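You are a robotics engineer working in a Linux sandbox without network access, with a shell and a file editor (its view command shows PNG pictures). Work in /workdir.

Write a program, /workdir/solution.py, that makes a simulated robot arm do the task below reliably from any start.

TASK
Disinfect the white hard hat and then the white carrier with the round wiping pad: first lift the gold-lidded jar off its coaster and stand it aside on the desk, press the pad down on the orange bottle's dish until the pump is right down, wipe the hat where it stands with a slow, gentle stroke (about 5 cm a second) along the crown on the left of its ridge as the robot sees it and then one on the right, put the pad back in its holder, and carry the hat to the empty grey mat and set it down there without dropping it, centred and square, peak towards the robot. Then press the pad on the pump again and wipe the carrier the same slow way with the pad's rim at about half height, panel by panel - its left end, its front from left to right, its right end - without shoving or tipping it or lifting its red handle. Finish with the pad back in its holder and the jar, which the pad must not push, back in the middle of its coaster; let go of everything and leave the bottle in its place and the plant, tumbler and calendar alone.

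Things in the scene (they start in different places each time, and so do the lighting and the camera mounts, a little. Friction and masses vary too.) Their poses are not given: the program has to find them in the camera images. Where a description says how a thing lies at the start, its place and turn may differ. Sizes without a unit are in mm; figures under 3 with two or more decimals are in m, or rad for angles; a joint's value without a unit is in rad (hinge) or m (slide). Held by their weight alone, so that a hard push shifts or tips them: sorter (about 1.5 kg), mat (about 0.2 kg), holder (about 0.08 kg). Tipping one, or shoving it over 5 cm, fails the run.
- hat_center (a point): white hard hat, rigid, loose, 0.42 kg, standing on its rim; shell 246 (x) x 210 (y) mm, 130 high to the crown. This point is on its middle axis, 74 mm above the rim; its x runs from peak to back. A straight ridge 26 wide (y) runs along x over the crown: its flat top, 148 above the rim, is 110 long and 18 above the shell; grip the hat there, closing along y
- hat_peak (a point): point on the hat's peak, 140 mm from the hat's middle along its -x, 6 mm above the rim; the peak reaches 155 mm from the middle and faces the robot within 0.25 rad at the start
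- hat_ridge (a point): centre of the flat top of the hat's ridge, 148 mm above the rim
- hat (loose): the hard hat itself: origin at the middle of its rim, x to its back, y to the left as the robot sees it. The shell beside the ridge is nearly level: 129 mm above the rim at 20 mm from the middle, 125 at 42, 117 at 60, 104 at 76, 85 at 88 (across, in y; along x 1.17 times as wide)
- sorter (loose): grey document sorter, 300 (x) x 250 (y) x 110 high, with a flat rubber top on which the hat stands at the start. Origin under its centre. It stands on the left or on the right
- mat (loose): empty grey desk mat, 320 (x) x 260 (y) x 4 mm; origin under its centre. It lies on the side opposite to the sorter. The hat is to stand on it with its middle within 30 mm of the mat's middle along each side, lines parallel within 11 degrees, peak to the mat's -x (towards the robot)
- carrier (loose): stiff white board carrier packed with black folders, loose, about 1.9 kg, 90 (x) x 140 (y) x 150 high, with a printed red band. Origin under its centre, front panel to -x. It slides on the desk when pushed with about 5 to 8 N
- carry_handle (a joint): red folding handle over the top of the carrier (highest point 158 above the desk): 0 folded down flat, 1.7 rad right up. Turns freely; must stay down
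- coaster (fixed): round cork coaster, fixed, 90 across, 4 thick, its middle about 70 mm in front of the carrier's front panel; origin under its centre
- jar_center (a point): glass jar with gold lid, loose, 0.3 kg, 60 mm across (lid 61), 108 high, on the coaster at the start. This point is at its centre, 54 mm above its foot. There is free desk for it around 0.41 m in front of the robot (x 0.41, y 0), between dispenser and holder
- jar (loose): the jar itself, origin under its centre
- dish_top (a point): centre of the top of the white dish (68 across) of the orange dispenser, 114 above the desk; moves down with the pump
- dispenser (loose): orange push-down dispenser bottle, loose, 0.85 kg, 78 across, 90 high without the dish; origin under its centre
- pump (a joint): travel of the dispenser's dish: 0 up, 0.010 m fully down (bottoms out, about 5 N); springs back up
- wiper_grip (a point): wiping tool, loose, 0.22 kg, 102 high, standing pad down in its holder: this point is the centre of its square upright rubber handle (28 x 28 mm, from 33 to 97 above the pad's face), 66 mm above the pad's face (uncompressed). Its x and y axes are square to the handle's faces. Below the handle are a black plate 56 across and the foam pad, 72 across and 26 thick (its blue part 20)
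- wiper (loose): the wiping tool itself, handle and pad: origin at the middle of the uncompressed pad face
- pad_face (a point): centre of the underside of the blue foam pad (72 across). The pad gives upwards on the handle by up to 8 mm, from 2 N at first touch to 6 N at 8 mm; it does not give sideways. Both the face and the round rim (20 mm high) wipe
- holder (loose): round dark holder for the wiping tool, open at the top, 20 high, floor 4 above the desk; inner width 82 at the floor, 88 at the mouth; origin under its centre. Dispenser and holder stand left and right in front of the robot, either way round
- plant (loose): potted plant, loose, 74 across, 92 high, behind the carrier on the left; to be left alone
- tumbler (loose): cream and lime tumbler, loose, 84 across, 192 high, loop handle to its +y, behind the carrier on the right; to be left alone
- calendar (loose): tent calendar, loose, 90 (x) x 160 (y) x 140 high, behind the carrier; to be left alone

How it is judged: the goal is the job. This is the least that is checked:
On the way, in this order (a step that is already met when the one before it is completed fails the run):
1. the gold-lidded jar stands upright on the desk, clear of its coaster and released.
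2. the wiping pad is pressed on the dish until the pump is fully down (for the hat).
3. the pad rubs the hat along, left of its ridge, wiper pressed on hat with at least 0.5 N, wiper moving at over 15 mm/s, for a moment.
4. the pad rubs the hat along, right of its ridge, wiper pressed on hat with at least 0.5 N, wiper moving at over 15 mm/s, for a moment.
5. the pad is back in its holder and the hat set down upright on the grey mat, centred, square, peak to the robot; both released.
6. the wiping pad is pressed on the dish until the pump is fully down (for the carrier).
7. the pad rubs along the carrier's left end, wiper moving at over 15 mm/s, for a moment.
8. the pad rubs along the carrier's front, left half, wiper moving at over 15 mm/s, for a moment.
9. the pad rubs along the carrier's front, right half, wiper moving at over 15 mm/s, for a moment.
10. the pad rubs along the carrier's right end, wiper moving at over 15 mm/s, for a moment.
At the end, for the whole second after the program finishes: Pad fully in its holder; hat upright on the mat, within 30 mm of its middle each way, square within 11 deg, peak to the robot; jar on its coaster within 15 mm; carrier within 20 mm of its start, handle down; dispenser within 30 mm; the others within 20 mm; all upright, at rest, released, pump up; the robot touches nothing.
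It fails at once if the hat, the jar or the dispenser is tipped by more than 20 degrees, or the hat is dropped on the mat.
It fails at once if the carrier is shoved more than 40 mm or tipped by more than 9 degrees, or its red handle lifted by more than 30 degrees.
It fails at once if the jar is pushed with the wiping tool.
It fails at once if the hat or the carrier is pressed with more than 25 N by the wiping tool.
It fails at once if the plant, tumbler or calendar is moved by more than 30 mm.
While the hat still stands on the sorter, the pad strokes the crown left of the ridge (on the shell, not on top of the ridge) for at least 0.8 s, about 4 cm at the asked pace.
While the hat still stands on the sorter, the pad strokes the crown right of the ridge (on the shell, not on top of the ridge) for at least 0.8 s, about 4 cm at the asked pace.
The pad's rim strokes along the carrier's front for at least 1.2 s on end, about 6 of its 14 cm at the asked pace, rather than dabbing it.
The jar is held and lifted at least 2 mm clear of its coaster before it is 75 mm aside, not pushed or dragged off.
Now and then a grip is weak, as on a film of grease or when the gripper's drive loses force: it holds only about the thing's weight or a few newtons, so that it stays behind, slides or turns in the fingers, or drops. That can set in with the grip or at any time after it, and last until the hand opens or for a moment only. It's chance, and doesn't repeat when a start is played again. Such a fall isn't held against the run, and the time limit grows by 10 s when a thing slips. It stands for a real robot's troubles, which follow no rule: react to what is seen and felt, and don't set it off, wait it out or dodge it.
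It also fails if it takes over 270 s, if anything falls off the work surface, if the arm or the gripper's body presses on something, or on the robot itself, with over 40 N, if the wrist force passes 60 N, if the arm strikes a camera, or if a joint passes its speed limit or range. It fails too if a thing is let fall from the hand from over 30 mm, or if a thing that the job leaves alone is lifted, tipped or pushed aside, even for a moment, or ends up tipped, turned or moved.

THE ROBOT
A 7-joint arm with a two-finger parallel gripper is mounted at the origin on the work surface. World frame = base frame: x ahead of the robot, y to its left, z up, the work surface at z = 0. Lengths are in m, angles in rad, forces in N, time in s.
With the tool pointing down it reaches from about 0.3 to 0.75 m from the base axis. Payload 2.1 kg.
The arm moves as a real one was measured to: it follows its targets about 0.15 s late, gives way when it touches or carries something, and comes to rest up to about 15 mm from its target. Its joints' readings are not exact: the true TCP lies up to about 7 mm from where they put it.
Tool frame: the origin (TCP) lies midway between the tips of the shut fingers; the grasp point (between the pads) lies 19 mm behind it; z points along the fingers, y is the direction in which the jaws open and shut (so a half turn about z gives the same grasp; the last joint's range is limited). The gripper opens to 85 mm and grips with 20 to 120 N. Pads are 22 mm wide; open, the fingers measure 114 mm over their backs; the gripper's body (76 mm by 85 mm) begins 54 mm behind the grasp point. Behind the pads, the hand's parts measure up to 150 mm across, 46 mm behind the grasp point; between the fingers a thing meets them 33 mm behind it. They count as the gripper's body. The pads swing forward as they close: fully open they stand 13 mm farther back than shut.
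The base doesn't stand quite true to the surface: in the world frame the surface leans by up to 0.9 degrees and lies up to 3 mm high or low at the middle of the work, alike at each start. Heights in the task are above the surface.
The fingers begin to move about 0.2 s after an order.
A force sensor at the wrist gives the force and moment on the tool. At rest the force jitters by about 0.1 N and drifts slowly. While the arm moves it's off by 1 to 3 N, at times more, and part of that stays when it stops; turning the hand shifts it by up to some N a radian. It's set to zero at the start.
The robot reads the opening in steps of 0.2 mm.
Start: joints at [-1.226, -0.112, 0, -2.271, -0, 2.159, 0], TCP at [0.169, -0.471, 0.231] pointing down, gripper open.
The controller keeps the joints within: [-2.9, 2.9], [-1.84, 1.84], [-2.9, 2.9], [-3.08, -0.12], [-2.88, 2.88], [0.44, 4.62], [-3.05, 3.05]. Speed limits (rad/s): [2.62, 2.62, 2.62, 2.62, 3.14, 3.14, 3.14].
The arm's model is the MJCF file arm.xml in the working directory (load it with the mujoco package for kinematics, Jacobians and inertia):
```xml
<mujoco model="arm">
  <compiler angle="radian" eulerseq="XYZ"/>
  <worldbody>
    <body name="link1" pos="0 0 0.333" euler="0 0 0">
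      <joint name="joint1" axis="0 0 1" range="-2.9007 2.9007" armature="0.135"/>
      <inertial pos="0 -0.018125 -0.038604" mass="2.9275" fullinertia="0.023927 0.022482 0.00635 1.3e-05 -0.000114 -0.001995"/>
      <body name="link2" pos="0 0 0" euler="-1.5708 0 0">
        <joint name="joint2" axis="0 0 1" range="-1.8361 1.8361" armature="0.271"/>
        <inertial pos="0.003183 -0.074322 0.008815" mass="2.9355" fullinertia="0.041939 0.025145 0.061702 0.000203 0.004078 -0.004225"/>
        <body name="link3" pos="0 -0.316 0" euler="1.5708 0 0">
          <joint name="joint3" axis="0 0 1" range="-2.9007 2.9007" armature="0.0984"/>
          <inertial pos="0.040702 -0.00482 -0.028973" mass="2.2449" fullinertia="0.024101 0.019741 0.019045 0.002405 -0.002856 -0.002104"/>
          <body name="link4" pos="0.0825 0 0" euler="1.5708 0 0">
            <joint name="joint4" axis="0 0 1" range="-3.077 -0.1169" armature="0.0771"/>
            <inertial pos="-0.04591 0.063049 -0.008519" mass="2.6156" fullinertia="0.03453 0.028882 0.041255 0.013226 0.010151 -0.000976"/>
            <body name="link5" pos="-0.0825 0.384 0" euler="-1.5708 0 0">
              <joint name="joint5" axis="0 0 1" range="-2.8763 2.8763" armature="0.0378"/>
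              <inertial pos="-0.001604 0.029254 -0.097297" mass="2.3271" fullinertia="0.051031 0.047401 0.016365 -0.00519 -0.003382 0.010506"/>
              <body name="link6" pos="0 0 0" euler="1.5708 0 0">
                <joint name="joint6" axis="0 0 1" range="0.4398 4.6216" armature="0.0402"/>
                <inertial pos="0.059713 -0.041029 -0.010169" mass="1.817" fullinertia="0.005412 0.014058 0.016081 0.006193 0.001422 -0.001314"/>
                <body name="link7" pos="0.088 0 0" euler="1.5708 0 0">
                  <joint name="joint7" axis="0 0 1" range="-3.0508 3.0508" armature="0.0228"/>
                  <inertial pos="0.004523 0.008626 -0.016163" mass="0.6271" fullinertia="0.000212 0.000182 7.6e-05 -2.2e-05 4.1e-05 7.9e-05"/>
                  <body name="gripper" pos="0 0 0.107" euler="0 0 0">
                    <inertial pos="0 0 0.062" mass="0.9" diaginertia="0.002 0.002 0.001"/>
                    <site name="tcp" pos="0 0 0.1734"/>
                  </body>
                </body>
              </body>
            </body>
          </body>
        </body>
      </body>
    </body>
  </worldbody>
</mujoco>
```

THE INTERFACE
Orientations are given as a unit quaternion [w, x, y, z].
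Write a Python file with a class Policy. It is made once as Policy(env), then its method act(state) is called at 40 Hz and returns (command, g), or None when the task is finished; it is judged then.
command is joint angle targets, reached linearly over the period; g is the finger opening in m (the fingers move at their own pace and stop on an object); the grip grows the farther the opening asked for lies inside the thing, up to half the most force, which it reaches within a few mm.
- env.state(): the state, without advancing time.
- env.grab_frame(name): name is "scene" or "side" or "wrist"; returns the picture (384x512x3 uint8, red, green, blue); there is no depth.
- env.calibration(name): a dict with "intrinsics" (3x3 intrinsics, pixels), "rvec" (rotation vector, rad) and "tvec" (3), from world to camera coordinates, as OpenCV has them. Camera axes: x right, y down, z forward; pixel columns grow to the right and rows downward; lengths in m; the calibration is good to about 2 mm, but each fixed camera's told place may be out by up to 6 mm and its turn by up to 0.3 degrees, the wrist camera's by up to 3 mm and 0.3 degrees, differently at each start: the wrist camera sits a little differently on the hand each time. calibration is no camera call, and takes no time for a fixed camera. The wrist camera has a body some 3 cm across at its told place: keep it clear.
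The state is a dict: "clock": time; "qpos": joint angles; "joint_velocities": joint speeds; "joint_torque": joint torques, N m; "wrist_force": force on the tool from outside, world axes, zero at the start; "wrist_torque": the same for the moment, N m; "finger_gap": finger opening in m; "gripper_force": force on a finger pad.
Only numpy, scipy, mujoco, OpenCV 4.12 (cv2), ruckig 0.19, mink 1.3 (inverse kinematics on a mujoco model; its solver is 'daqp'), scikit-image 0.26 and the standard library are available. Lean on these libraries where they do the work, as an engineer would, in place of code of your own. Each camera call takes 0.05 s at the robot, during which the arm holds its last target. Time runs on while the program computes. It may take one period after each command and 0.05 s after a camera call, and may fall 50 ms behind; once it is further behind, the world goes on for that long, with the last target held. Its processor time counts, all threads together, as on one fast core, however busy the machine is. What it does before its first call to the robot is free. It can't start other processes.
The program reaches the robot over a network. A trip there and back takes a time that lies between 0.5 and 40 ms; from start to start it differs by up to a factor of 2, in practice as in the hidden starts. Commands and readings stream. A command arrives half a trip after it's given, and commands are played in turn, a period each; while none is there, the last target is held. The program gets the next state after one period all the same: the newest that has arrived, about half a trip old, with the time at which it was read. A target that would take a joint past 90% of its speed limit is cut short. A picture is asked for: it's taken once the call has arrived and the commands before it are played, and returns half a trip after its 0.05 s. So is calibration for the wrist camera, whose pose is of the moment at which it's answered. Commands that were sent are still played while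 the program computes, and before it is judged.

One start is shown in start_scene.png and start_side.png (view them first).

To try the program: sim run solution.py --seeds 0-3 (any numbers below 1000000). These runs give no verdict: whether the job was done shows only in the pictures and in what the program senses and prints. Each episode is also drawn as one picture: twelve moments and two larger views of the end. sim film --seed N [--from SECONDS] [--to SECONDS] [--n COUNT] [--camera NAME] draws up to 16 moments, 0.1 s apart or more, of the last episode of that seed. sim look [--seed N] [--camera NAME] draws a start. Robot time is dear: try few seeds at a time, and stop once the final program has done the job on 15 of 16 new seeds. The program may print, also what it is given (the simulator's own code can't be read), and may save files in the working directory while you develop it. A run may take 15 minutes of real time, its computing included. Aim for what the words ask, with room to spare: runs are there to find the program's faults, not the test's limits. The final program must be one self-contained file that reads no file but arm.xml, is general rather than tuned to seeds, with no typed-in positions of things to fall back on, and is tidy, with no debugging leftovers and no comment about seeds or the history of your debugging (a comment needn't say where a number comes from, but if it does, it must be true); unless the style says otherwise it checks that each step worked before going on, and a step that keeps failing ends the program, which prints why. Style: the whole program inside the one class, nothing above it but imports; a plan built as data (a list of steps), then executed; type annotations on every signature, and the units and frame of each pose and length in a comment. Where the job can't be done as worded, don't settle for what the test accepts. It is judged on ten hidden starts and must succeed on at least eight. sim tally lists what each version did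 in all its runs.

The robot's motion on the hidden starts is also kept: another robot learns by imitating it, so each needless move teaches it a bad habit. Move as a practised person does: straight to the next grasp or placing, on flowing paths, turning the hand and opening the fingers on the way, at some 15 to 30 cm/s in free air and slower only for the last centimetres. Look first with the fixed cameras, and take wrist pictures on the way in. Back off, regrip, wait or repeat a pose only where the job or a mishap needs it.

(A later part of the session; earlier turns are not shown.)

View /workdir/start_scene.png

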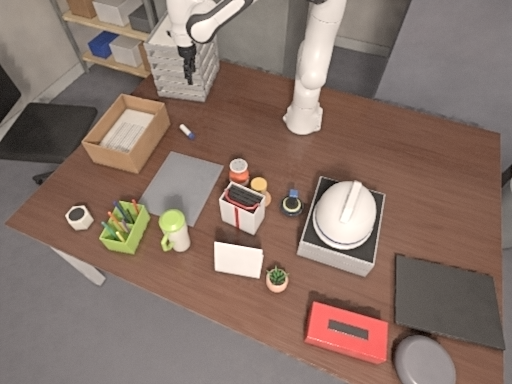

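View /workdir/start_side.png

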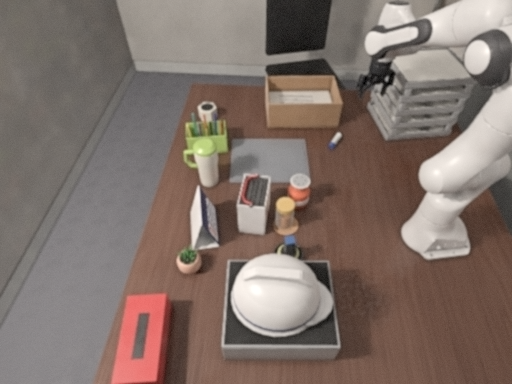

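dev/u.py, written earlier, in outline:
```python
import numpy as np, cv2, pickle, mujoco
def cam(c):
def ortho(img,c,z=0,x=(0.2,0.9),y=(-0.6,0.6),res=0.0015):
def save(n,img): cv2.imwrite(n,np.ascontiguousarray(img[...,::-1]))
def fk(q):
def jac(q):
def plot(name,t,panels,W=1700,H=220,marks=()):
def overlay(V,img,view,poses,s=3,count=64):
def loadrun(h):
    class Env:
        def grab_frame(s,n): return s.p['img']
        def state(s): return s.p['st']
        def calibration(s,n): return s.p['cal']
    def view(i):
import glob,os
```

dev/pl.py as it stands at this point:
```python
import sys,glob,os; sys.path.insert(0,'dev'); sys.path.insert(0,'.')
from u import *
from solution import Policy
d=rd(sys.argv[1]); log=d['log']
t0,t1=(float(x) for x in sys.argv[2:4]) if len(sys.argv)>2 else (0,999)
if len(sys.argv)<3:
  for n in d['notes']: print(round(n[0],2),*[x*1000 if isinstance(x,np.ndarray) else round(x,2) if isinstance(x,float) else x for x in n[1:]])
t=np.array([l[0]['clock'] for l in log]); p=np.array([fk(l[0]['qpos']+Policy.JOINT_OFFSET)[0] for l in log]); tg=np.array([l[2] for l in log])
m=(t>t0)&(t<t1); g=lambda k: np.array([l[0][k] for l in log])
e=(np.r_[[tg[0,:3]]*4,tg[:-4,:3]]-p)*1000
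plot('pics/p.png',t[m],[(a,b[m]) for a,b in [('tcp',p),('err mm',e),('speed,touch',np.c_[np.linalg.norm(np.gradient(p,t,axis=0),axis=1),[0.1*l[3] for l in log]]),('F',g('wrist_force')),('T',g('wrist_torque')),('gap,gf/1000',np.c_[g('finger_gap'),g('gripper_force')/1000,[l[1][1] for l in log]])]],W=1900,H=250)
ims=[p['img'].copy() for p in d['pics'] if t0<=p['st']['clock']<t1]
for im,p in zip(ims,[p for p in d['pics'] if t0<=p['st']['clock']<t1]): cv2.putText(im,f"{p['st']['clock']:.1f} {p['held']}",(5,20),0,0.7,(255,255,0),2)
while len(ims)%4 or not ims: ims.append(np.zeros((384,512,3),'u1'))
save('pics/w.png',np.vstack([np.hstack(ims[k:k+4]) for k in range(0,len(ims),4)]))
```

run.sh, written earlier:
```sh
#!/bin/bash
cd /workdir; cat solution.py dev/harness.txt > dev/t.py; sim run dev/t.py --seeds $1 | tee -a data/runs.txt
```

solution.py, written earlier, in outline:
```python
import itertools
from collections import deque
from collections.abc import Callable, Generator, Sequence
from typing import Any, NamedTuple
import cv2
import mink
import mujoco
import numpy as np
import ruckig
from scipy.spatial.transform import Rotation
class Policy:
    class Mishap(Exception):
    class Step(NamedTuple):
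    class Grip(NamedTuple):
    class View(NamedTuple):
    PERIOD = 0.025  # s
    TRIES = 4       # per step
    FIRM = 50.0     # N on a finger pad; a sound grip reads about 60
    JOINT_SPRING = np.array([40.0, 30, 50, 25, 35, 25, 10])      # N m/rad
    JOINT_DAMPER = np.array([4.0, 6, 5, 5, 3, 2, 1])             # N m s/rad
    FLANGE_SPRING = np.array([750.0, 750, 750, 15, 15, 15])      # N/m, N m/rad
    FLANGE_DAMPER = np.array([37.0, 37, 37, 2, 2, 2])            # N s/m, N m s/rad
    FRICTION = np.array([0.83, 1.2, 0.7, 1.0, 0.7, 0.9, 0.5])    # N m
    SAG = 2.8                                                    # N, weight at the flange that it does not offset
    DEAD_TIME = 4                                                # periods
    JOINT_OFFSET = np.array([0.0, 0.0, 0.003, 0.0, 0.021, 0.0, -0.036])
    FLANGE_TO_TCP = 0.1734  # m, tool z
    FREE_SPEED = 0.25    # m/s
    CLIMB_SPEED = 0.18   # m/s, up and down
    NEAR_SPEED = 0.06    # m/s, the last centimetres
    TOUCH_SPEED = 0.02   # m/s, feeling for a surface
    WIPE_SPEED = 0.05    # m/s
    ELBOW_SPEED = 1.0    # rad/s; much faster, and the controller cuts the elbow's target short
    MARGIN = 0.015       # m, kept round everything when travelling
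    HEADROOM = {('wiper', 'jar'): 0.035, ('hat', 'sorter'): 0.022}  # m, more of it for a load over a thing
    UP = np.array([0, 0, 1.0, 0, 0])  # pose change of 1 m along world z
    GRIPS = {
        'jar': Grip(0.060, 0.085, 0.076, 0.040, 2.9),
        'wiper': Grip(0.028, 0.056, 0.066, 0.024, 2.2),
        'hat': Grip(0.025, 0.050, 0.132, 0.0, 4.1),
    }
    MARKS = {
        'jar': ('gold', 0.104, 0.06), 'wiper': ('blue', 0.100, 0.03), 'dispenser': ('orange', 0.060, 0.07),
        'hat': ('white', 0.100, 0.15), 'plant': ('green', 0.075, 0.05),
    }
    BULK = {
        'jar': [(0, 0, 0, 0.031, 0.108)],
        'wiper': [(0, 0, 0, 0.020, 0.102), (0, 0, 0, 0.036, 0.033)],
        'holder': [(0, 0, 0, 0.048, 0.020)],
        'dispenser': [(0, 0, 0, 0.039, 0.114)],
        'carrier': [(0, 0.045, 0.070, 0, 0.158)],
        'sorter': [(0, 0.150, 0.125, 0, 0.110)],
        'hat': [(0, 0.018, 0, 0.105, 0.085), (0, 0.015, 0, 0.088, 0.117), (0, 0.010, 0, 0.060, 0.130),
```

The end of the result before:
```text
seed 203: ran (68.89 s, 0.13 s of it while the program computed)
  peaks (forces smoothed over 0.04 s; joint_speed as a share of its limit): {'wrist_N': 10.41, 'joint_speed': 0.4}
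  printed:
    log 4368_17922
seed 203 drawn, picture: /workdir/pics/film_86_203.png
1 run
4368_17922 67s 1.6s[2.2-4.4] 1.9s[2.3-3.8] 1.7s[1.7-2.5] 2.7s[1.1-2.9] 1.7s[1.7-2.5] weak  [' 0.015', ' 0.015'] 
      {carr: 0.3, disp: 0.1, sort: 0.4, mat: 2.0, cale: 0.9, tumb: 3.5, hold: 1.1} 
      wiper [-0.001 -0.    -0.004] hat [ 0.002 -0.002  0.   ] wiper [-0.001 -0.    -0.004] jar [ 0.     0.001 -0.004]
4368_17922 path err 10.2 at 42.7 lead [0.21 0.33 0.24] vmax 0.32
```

```bash
cd /workdir && sim tally | tail -6; dev/run.sh 210-213 && python dev/ev.py $(grep -o 'log .*' data/runs.txt | tail -4 | cut -c5-)
```

```text
version 9, dev/t.py: 4 runs, on seeds 114,119,131,144; peak wrist force 11 N, highest fall 0 mm, largest shift of a thing to be left alone 0 mm
version 10, dev/fault.py: 1 runs, on seeds 114; peak wrist force 17 N, highest fall 8 mm, largest shift of a thing to be left alone 0 mm
version 11, dev/fault.py: 1 runs, on seeds 0; peak wrist force 10 N, highest fall 48 mm, largest shift of a thing to be left alone 5 mm
version 12, dev/t.py: 4 runs, on seeds 200-203; peak wrist force 11 N, highest fall 0 mm, largest shift of a thing to be left alone 0 mm
version 13, dev/t.py: 1 runs, on seeds 203; peak wrist force 10 N, highest fall 0 mm, largest shift of a thing to be left alone 0 mm
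The program as it stands hasn't run.
seed 210: ran (71.71 s, 0.2 s of it while the program computed)
  peaks (forces smoothed over 0.04 s; joint_speed as a share of its limit): {'wrist_N': 10.8, 'joint_speed': 0.32}
  printed:
    log 7168_17989
seed 211: ran (70.64 s, 0.21 s of it while the program computed)
  peaks (forces smoothed over 0.04 s; joint_speed as a share of its limit): {'wrist_N': 10.51, 'joint_speed': 0.38}
  printed:
    log 9237_17989
seed 212: ran (68.83 s, 0.15 s of it while the program computed)
  peaks (forces smoothed over 0.04 s; joint_speed as a share of its limit): {'wrist_N': 11.12, 'joint_speed': 0.48}
  printed:
    log 7664_17989
seed 213: ran (68.43 s, 0.2 s of it while the program computed)
  peaks (forces smoothed over 0.04 s; joint_speed as a share of its limit): {'wrist_N': 11.3, 'joint_speed': 0.52}
  printed:
    log 2089_17989
seed 210 drawn, picture: /workdir/pics/film_90_210.png
seed 211 drawn, picture: /workdir/pics/film_90_211.png
seed 212 drawn, picture: /workdir/pics/film_90_212.png
seed 213 drawn, picture: /workdir/pics/film_90_213.png
4 run
7168_17989 70s 1.9s[2.2-4.1] 1.8s[2.5-4.1] 1.7s[1.8-2.5] 2.7s[1.4-2.7] 1.7s[1.6-2.2] weak  [' 0.019', ' 0.021'] 
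      {carr: 0.3, disp: 0.0, sort: 1.3, mat: 0.0, cale: 0.1, tumb: 0.3, hold: 0.5} 
      wiper [-0.001 -0.     0.002] hat [ 0.005 -0.001 -0.002] wiper [ 0.    -0.     0.002] jar [0.    0.001 0.001]
9237_17989 69s 1.8s[2.4-3.8] 1.8s[2.3-3.8] 1.7s[2.0-2.5] 2.7s[1.3-2.7] 1.7s[1.6-2.5] weak [13.133 13.183] [' 0.014', ' 0.019'] 
      {carr: 1.0, disp: 0.2, sort: 0.1, mat: 0.5, cale: 0.5, tumb: 1.0, hold: 4.7} 
      wiper [-0.002 -0.001  0.003] hat [ 0.001  0.002 -0.001] wiper [-0.001 -0.001  0.003] jar [ 0.001 -0.001  0.002]
7664_17989 67s 1.8s[1.8-3.5] 1.6s[2.5-4.0] 1.7s[2.1-2.7] 2.1s[1.1-3.0] 1.7s[1.8-2.4] weak  [' 0.016', ' 0.016'] 
      {carr: 0.2, disp: 0.1, sort: 0.9, mat: 0.0, cale: 0.1, tumb: 0.6, hold: 0.4} 
      wiper [-0.001  0.    -0.001] hat [ 0.005 -0.004 -0.001] wiper [-0.001 -0.    -0.001] jar [ 0.001 -0.001 -0.   ]
2089_17989 67s 1.8s[2.5-3.9] 1.8s[2.5-3.9] 1.5s[1.8-2.7] 2.7s[1.4-2.8] 1.7s[1.8-2.4] weak  [' 0.016', ' 0.016'] 
      {carr: 0.2, disp: 0.0, sort: 0.6, mat: 0.1, cale: 0.2, tumb: 0.3, hold: 3.2} 
      wiper [-0.    -0.     0.004] hat [ 0.004  0.001 -0.002] wiper [-0.001 -0.     0.004] jar [ 0.001 -0.     0.002]
7168_17989 path err 11.1 at 44.6 lead [0.17 0.24 0.18] vmax 0.32
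9237_17989 path err 10.1 at 43.6 lead [0.18 0.27 0.19] vmax 0.32
7664_17989 path err 9.9 at 43.4 lead [0.18 0.27 0.34] vmax 0.32
2089_17989 path err 10.0 at 14.5 lead [0.21 0.31 0.35] vmax 0.32
```

```bash
cd /workdir && python - <<'E'
import sys; sys.path.insert(0,'dev'); sys.path.insert(0,'.')
from u import *
d=rd('7912_17427'); a=d['pics'][0]['img']; b=d['pics'][-3]['img']
df=np.clip(abs(a.astype(int)-b)*3,0,255).astype('u1')
save('pics/a.png',np.hstack([cv2.resize(x[170:310,150:320],None,fx=4,fy=4,interpolation=cv2.INTER_CUBIC) for x in (a,b,df)]))
E
dev/run.sh 214-217 && python dev/ev.py $(grep -o 'log .*' data/runs.txt | tail -4 | cut -c5-)
```

View /workdir/pics/a.png

```text
seed 214: ran (72.29 s, 0.2 s of it while the program computed)
  peaks (forces smoothed over 0.04 s; joint_speed as a share of its limit): {'wrist_N': 10.5, 'joint_speed': 0.4}
  printed:
    log 8262_18077
    64.0 s, put the jar back on its coaster: the grip on the jar has gone weak
seed 215: ran (68.6 s, 0.2 s of it while the program computed)
  peaks (forces smoothed over 0.04 s; joint_speed as a share of its limit): {'wrist_N': 10.75, 'joint_speed': 0.43}
  printed:
    log 5376_18077
seed 216: ran (78.74 s, 0.2 s of it while the program computed)
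  peaks (forces smoothed over 0.04 s; joint_speed as a share of its limit): {'wrist_N': 11.23, 'joint_speed': 0.44}
  printed:
    log 4607_18077
    43.1 s, press the pump for the carrier: the pump did not bottom out (depth 0.009 m)
    71.7 s, put the jar back on its coaster: the grip on the jar has gone weak
    71.8 s, put the jar back on its coaster: the jar has slipped out of the fingers
seed 217: ran (69.93 s, 0.2 s of it while the program computed)
  peaks (forces smoothed over 0.04 s; joint_speed as a share of its limit): {'wrist_N': 10.98, 'joint_speed': 0.39}
  printed:
    log 4284_18077
seed 214 drawn, picture: /workdir/pics/film_94_214.png
seed 215 drawn, picture: /workdir/pics/film_94_215.png
seed 216 drawn, picture: /workdir/pics/film_94_216.png
seed 217 drawn, picture: /workdir/pics/film_94_217.png
4 run
8262_18077 71s 1.8s[2.4-3.9] 1.9s[2.3-4.2] 0.9s[1.9-2.4] 2.7s[1.4-2.7] 1.7s[1.8-2.3] weak  [' 0.014', ' 0.015'] 
      {carr: 0.0, disp: 0.1, sort: 0.2, mat: 0.4, cale: 0.1, tumb: 0.4, hold: 4.3} 
      wiper [-0.    -0.001 -0.003] hat [ 0.     0.003 -0.001] wiper [ 0.    -0.001 -0.004] jar [ 0.001  0.001 -0.001]
5376_18077 67s 1.8s[2.4-3.7] 1.8s[2.7-4.2] 1.7s[1.9-2.7] 2.7s[1.2-3.0] 1.7s[1.8-2.5] weak  [' 0.016', ' 0.016'] 
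      {carr: 0.2, disp: 0.1, sort: 0.4, mat: 0.7, cale: 0.1, tumb: 0.2, hold: 4.9} 
      wiper [-0.001  0.    -0.001] hat [-0.    -0.    -0.002] wiper [-0.001 -0.    -0.001] jar [0.001 0.001 0.   ]
4607_18077 77s 1.8s[2.4-3.5] 1.8s[2.7-3.8] 1.7s[1.8-2.6] 2.7s[1.5-2.4] 1.7s[1.4-2.4] weak [41.483 71.742] [' 0.016', ' 0.009', ' 0.016'] 
      {carr: 0.0, disp: 0.1, sort: 0.3, mat: 0.3, cale: 0.0, tumb: 0.5, hold: 1.2} 
      wiper [-0.001 -0.    -0.001] hat [ 0.     0.004 -0.001] wiper [-0.    -0.    -0.001] jar [0.001 0.002 0.   ]
4284_18077 68s 1.9s[2.4-4.0] 1.9s[2.3-4.1] 1.7s[1.6-2.2] 2.7s[1.3-2.6] 1.7s[1.8-2.4] weak  [' 0.017', ' 0.015'] 
      {carr: 0.5, disp: 0.1, sort: 0.3, mat: 1.6, cale: 0.2, tumb: 1.0, hold: 9.1} 
      wiper [-0.001  0.    -0.005] hat [-0.002  0.005 -0.002] wiper [-0.     0.    -0.005] jar [ 0.001  0.001 -0.004]
8262_18077 path err 10.4 at 14.6 lead [0.21 0.31 0.23] vmax 0.31
5376_18077 path err 9.7 at 14.3 lead [0.2  0.29 0.29] vmax 0.31
4607_18077 path err 10.0 at 51.5 lead [0.18 0.27 0.32] vmax 0.31
4284_18077 path err 11.6 at 14.2 lead [0.2  0.29 0.23] vmax 0.32
```

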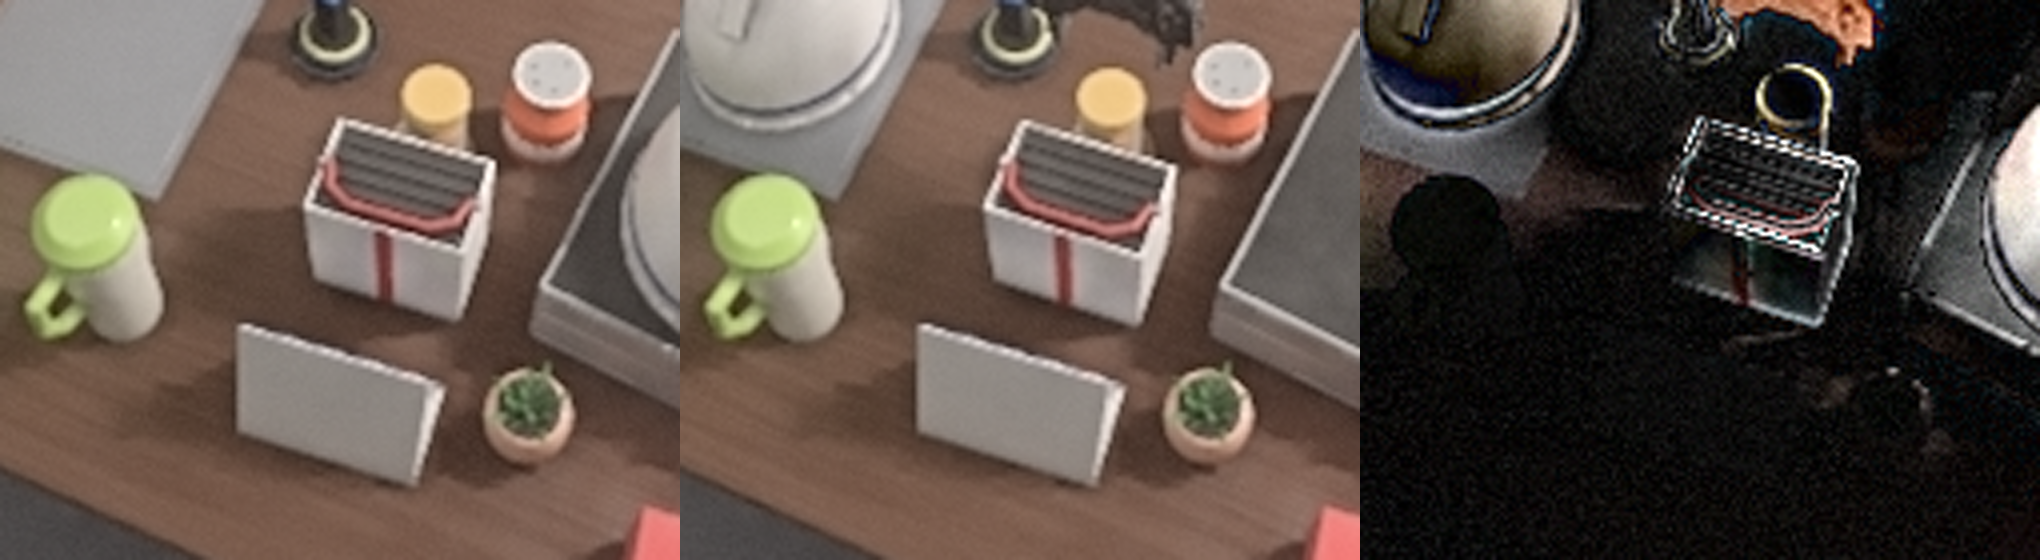

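```bash
cd /workdir && python - <<'E'
import sys; sys.path.insert(0,'dev'); sys.path.insert(0,'.')
from u import *
from solution import Policy
P=Policy(None); rows=[]
for h in ('4284_18077','5376_18077'):
    d=rd(h); r=[]
    for i,j in ((0,-3),(1,-2)):
        p=d['pics'][i]; v=P.make_view(p['img'],p['cal']['intrinsics'],P.extrinsics(p['cal'])); c=P.project(v,d['pics'][-1]['poses']['holder'][:3]).astype(int)
        r+=[cv2.resize(x[c[1]-32:c[1]+24,c[0]-28:c[0]+28],None,fx=6,fy=6,interpolation=cv2.INTER_CUBIC) for x in (p['img'],d['pics'][j]['img'])]
    rows.append(np.hstack(r))
save('pics/a.png',np.vstack(rows))
E
python dev/pl.py 4607_18077 39 78; sim tally | tail -2
```

View /workdir/pics/a.png

View /workdir/pics/w.png

```text
version 13, dev/t.py: 9 runs, on seeds 203,210-217; peak wrist force 11 N, highest fall 0 mm, largest shift of a thing to be left alone 0 mm
The program as it stands hasn't run.
```

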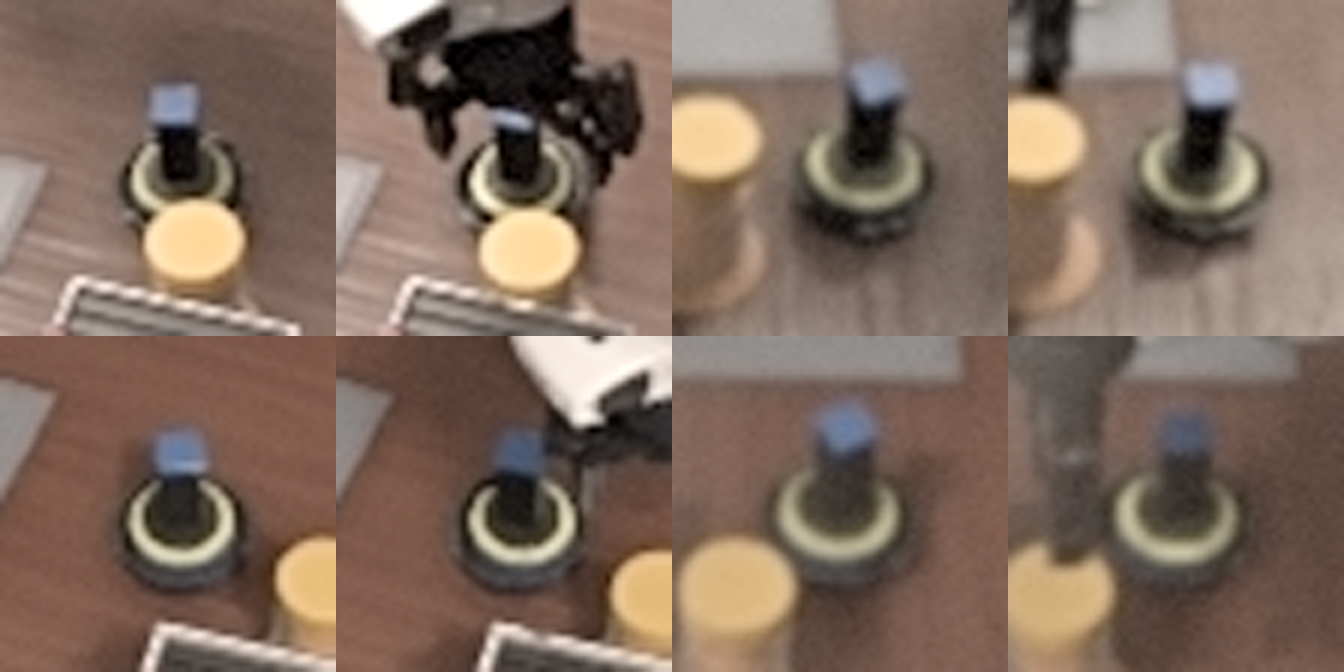

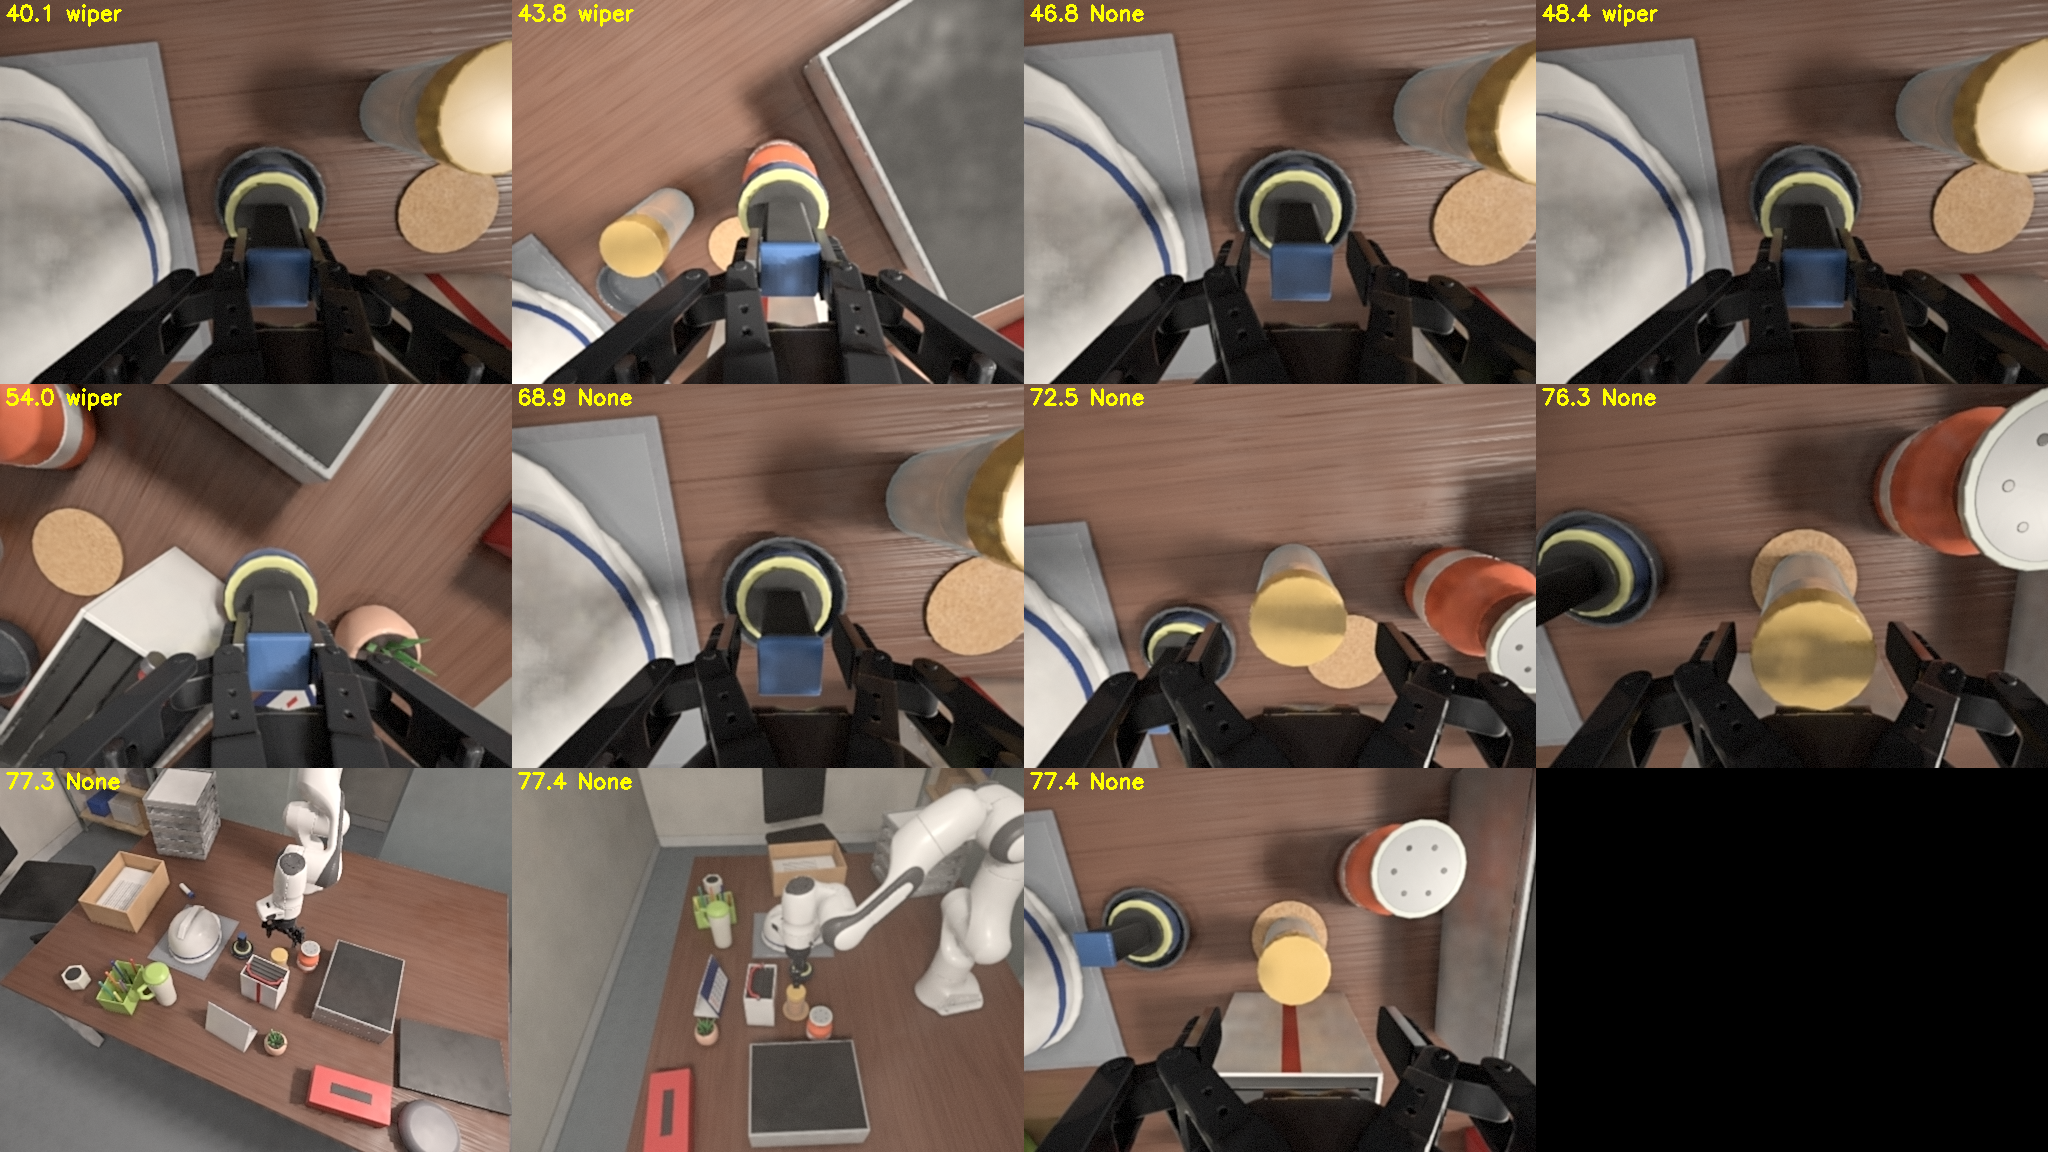

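```bash
cd /workdir && cmp <(head -c $(wc -c < solution.py) dev/t.py) solution.py && echo same-code; sim run solution.py --seeds 218-221; sim run solution.py --seeds 222-225; sim tally | tail -3
```

```text
same-code
seed 218: ran (71.95 s, 0.15 s of it while the program computed)
  peaks (forces smoothed over 0.04 s; joint_speed as a share of its limit): {'wrist_N': 10.66, 'joint_speed': 0.38}
seed 219: ran (70.58 s, 0.1 s of it while the program computed)
  peaks (forces smoothed over 0.04 s; joint_speed as a share of its limit): {'wrist_N': 10.89, 'joint_speed': 0.39}
seed 220: ran (68.57 s, 0.11 s of it while the program computed)
  peaks (forces smoothed over 0.04 s; joint_speed as a share of its limit): {'wrist_N': 11.54, 'joint_speed': 0.58}
seed 221: ran (68.0 s, 0.09 s of it while the program computed)
  peaks (forces smoothed over 0.04 s; joint_speed as a share of its limit): {'wrist_N': 10.86, 'joint_speed': 0.4}
seed 218 drawn, picture: /workdir/pics/film_98_218.png
seed 219 drawn, picture: /workdir/pics/film_98_219.png
seed 220 drawn, picture: /workdir/pics/film_98_220.png
seed 221 drawn, picture: /workdir/pics/film_98_221.png
4 run
seed 222: ran (73.95 s, 0.09 s of it while the program computed)
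  peaks (forces smoothed over 0.04 s; joint_speed as a share of its limit): {'wrist_N': 10.55, 'joint_speed': 0.36}
  printed:
    11.2 s, press the pump for the hat: the wiper has slipped in the fingers (0.010 m, -0.04 rad)
seed 223: ran (71.28 s, 0.15 s of it while the program computed)
  peaks (forces smoothed over 0.04 s; joint_speed as a share of its limit): {'wrist_N': 10.76, 'joint_speed': 0.39}
seed 224: ran (69.42 s, 0.09 s of it while the program computed)
  peaks (forces smoothed over 0.04 s; joint_speed as a share of its limit): {'wrist_N': 11.04, 'joint_speed': 0.56}
seed 225: ran (68.53 s, 0.1 s of it while the program computed)
  peaks (forces smoothed over 0.04 s; joint_speed as a share of its limit): {'wrist_N': 10.87, 'joint_speed': 0.39}
seed 222 drawn, picture: /workdir/pics/film_102_222.png
seed 223 drawn, picture: /workdir/pics/film_102_223.png
seed 224 drawn, picture: /workdir/pics/film_102_224.png
seed 225 drawn, picture: /workdir/pics/film_102_225.png
4 run
version 12, dev/t.py: 4 runs, on seeds 200-203; peak wrist force 11 N, highest fall 0 mm, largest shift of a thing to be left alone 0 mm
version 13, dev/t.py: 9 runs, on seeds 203,210-217; peak wrist force 11 N, highest fall 0 mm, largest shift of a thing to be left alone 0 mm
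version 14, solution.py as it stands: 8 runs, on seeds 218-225; peak wrist force 12 N, highest fall 0 mm, largest shift of a thing to be left alone 0 mm
```

```bash
cd /workdir && python - <<'E'
import cv2,glob,numpy as np,ast
for k,r in enumerate((range(210,218),range(218,226))):
    ims=[]
    for s in r:
        im=cv2.imread(sorted(glob.glob(f'pics/film_*_{s}.png'))[-1]); a=cv2.resize(im[675:],(900,338)); b=cv2.resize(im[450+40:675-10,900+50:1200-50],(386,338),interpolation=cv2.INTER_CUBIC); x=np.hstack([a[:,:450],b,a[:,500:800]]); cv2.putText(x,str(s),(380,25),0,.8,(0,255,255),2); ims.append(x)
    cv2.imwrite(f'pics/end{k}.png',np.vstack([np.hstack(ims[i:i+2]) for i in range(0,8,2)]))
t=ast.parse(open('solution.py').read()); print([type(n).__name__ for n in t.body])
src=open('solution.py').read()
for n in ast.walk(t):
    if isinstance(n,ast.FunctionDef):
        if n.returns is None or any(a.annotation is None and a.arg!='self' for a in n.args.args): print('unannotated',n.name)
        if src.count('.'+n.name)==0 and src.count(n.name)<2: print('unused',n.name)
E
grep -n -i -E 'seed|debug|todo' solution.py; grep -c print solution.py
```

View /workdir/pics/end0.png

View /workdir/pics/end1.png

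```text
['Import', 'ImportFrom', 'ImportFrom', 'ImportFrom', 'Import', 'Import', 'Import', 'Import', 'Import', 'ImportFrom', 'ClassDef']
unused __init__
2
```

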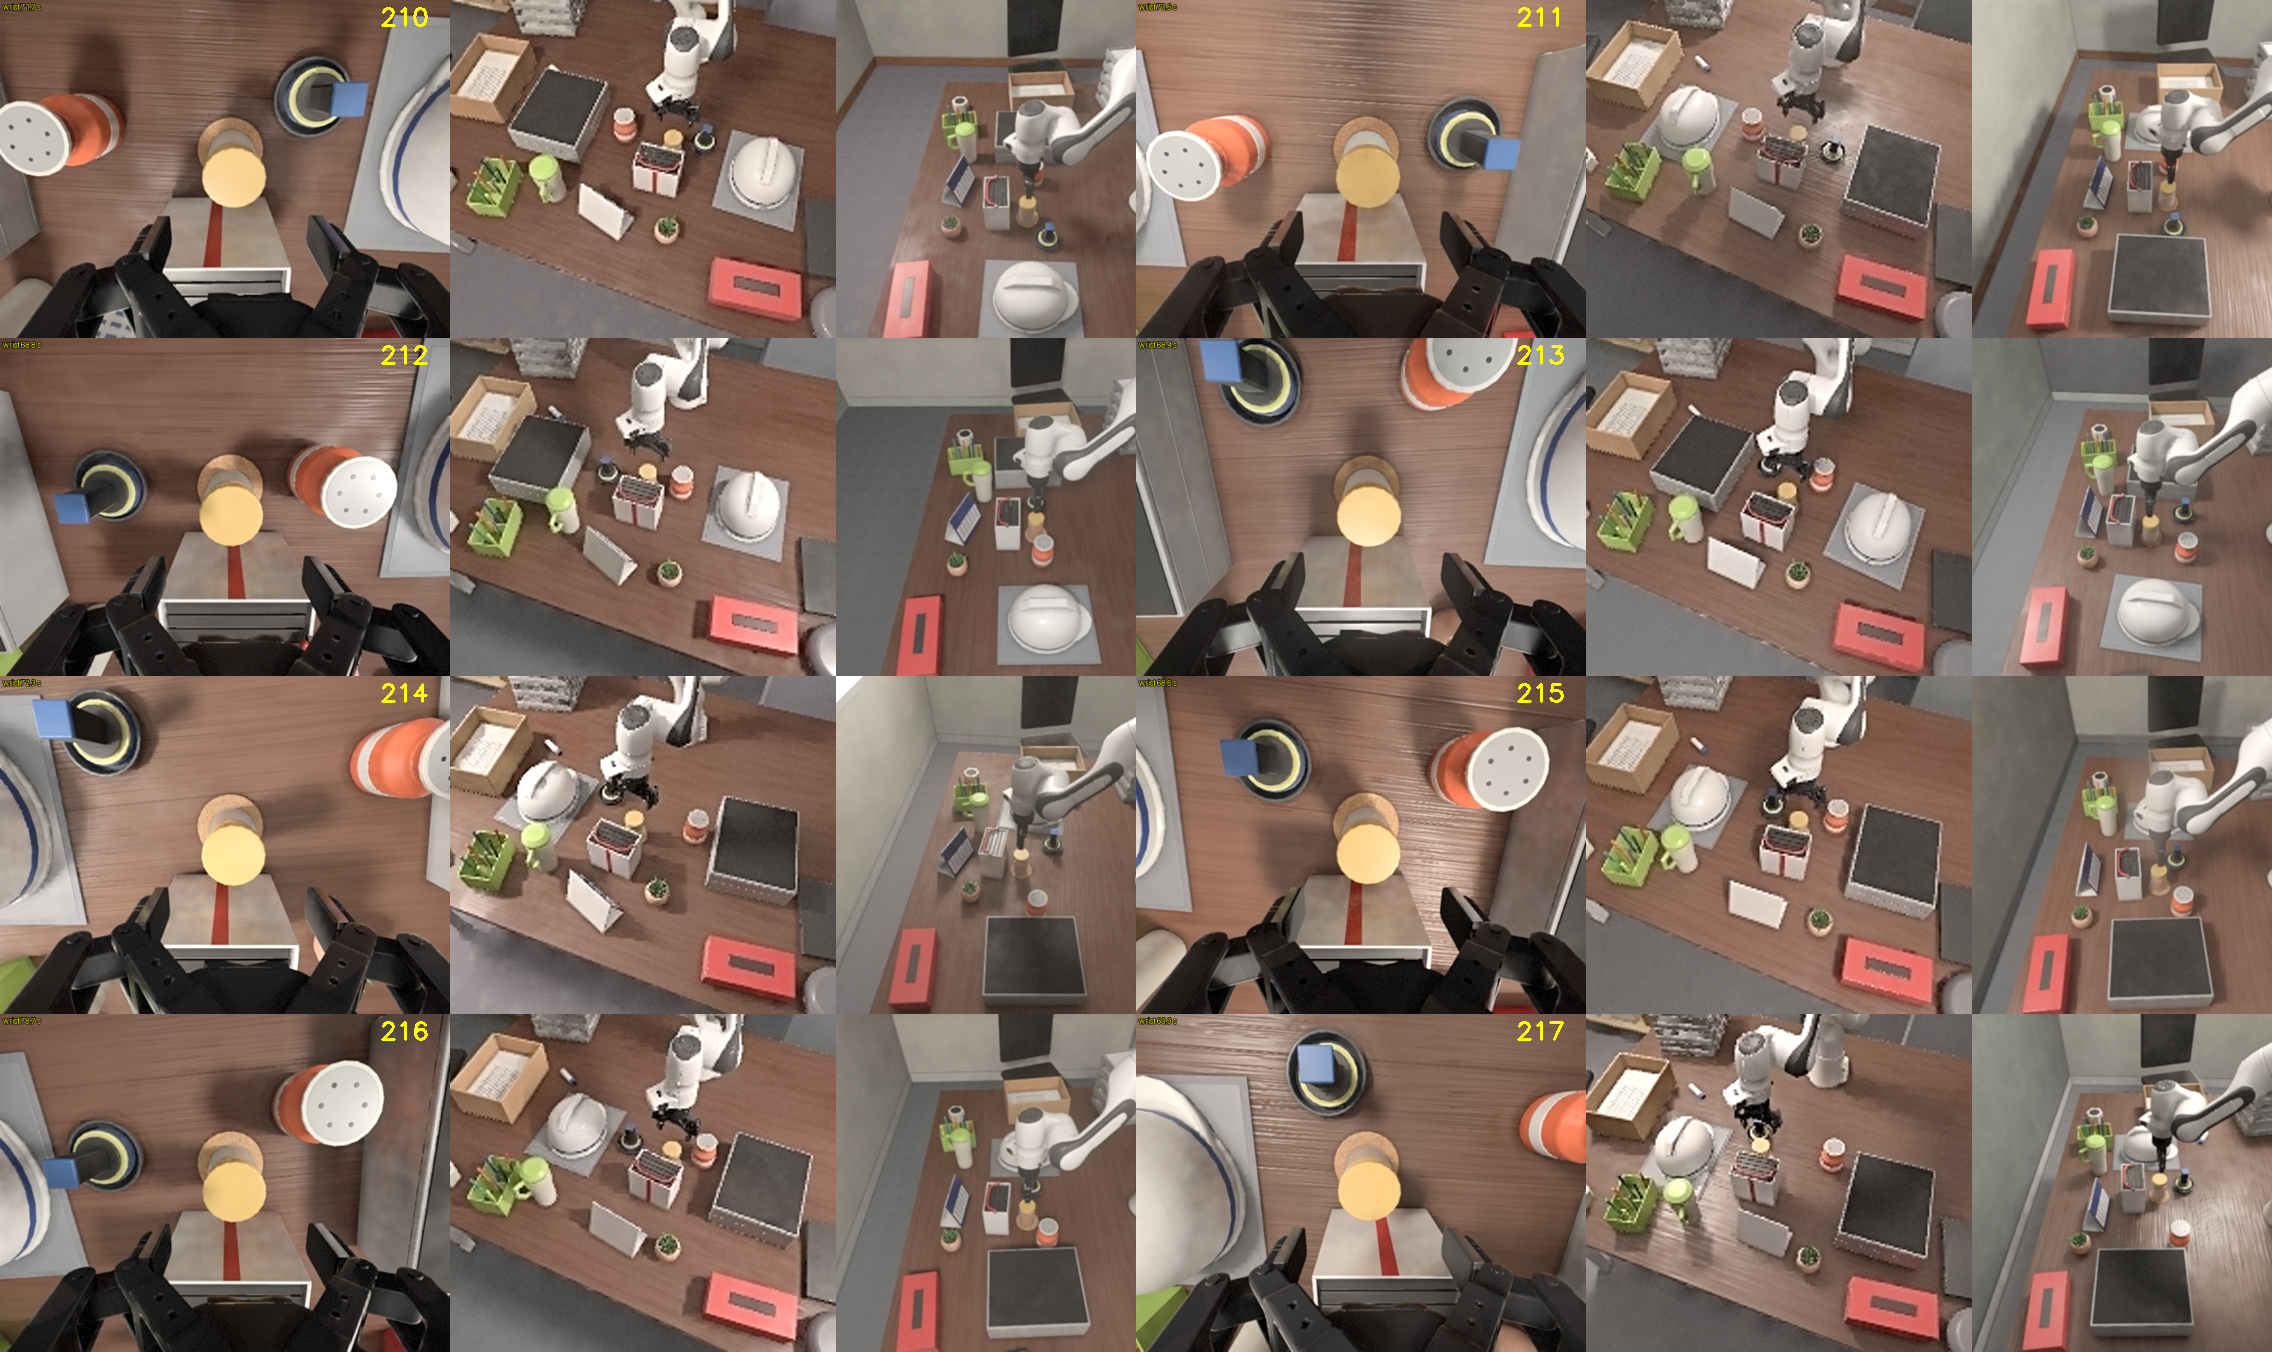

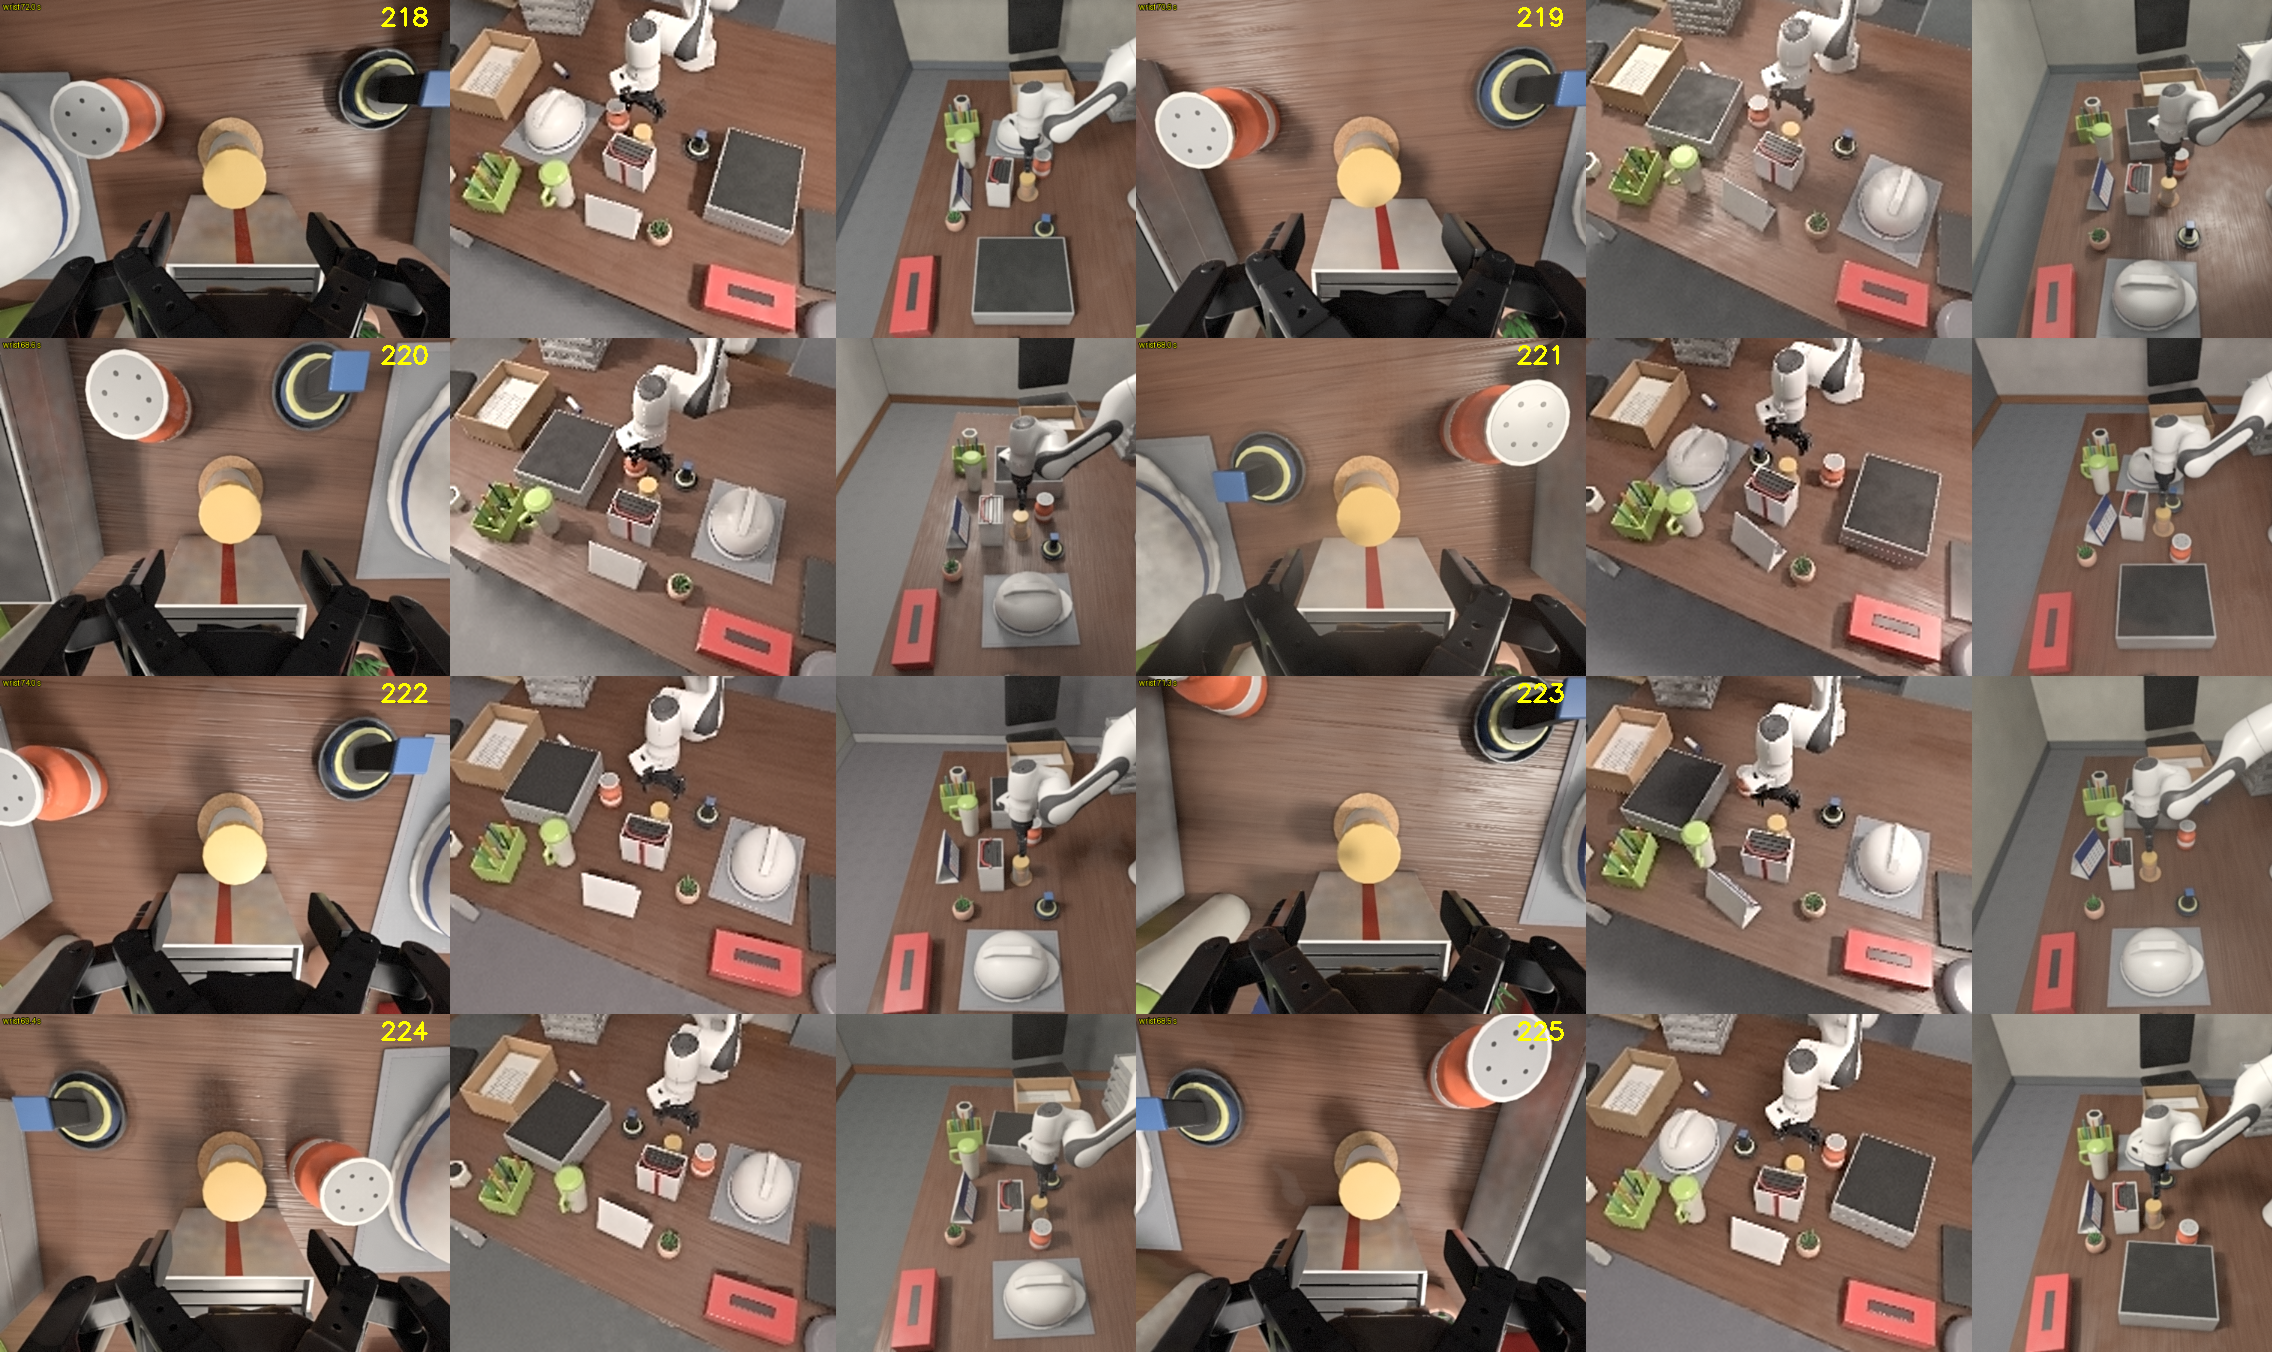

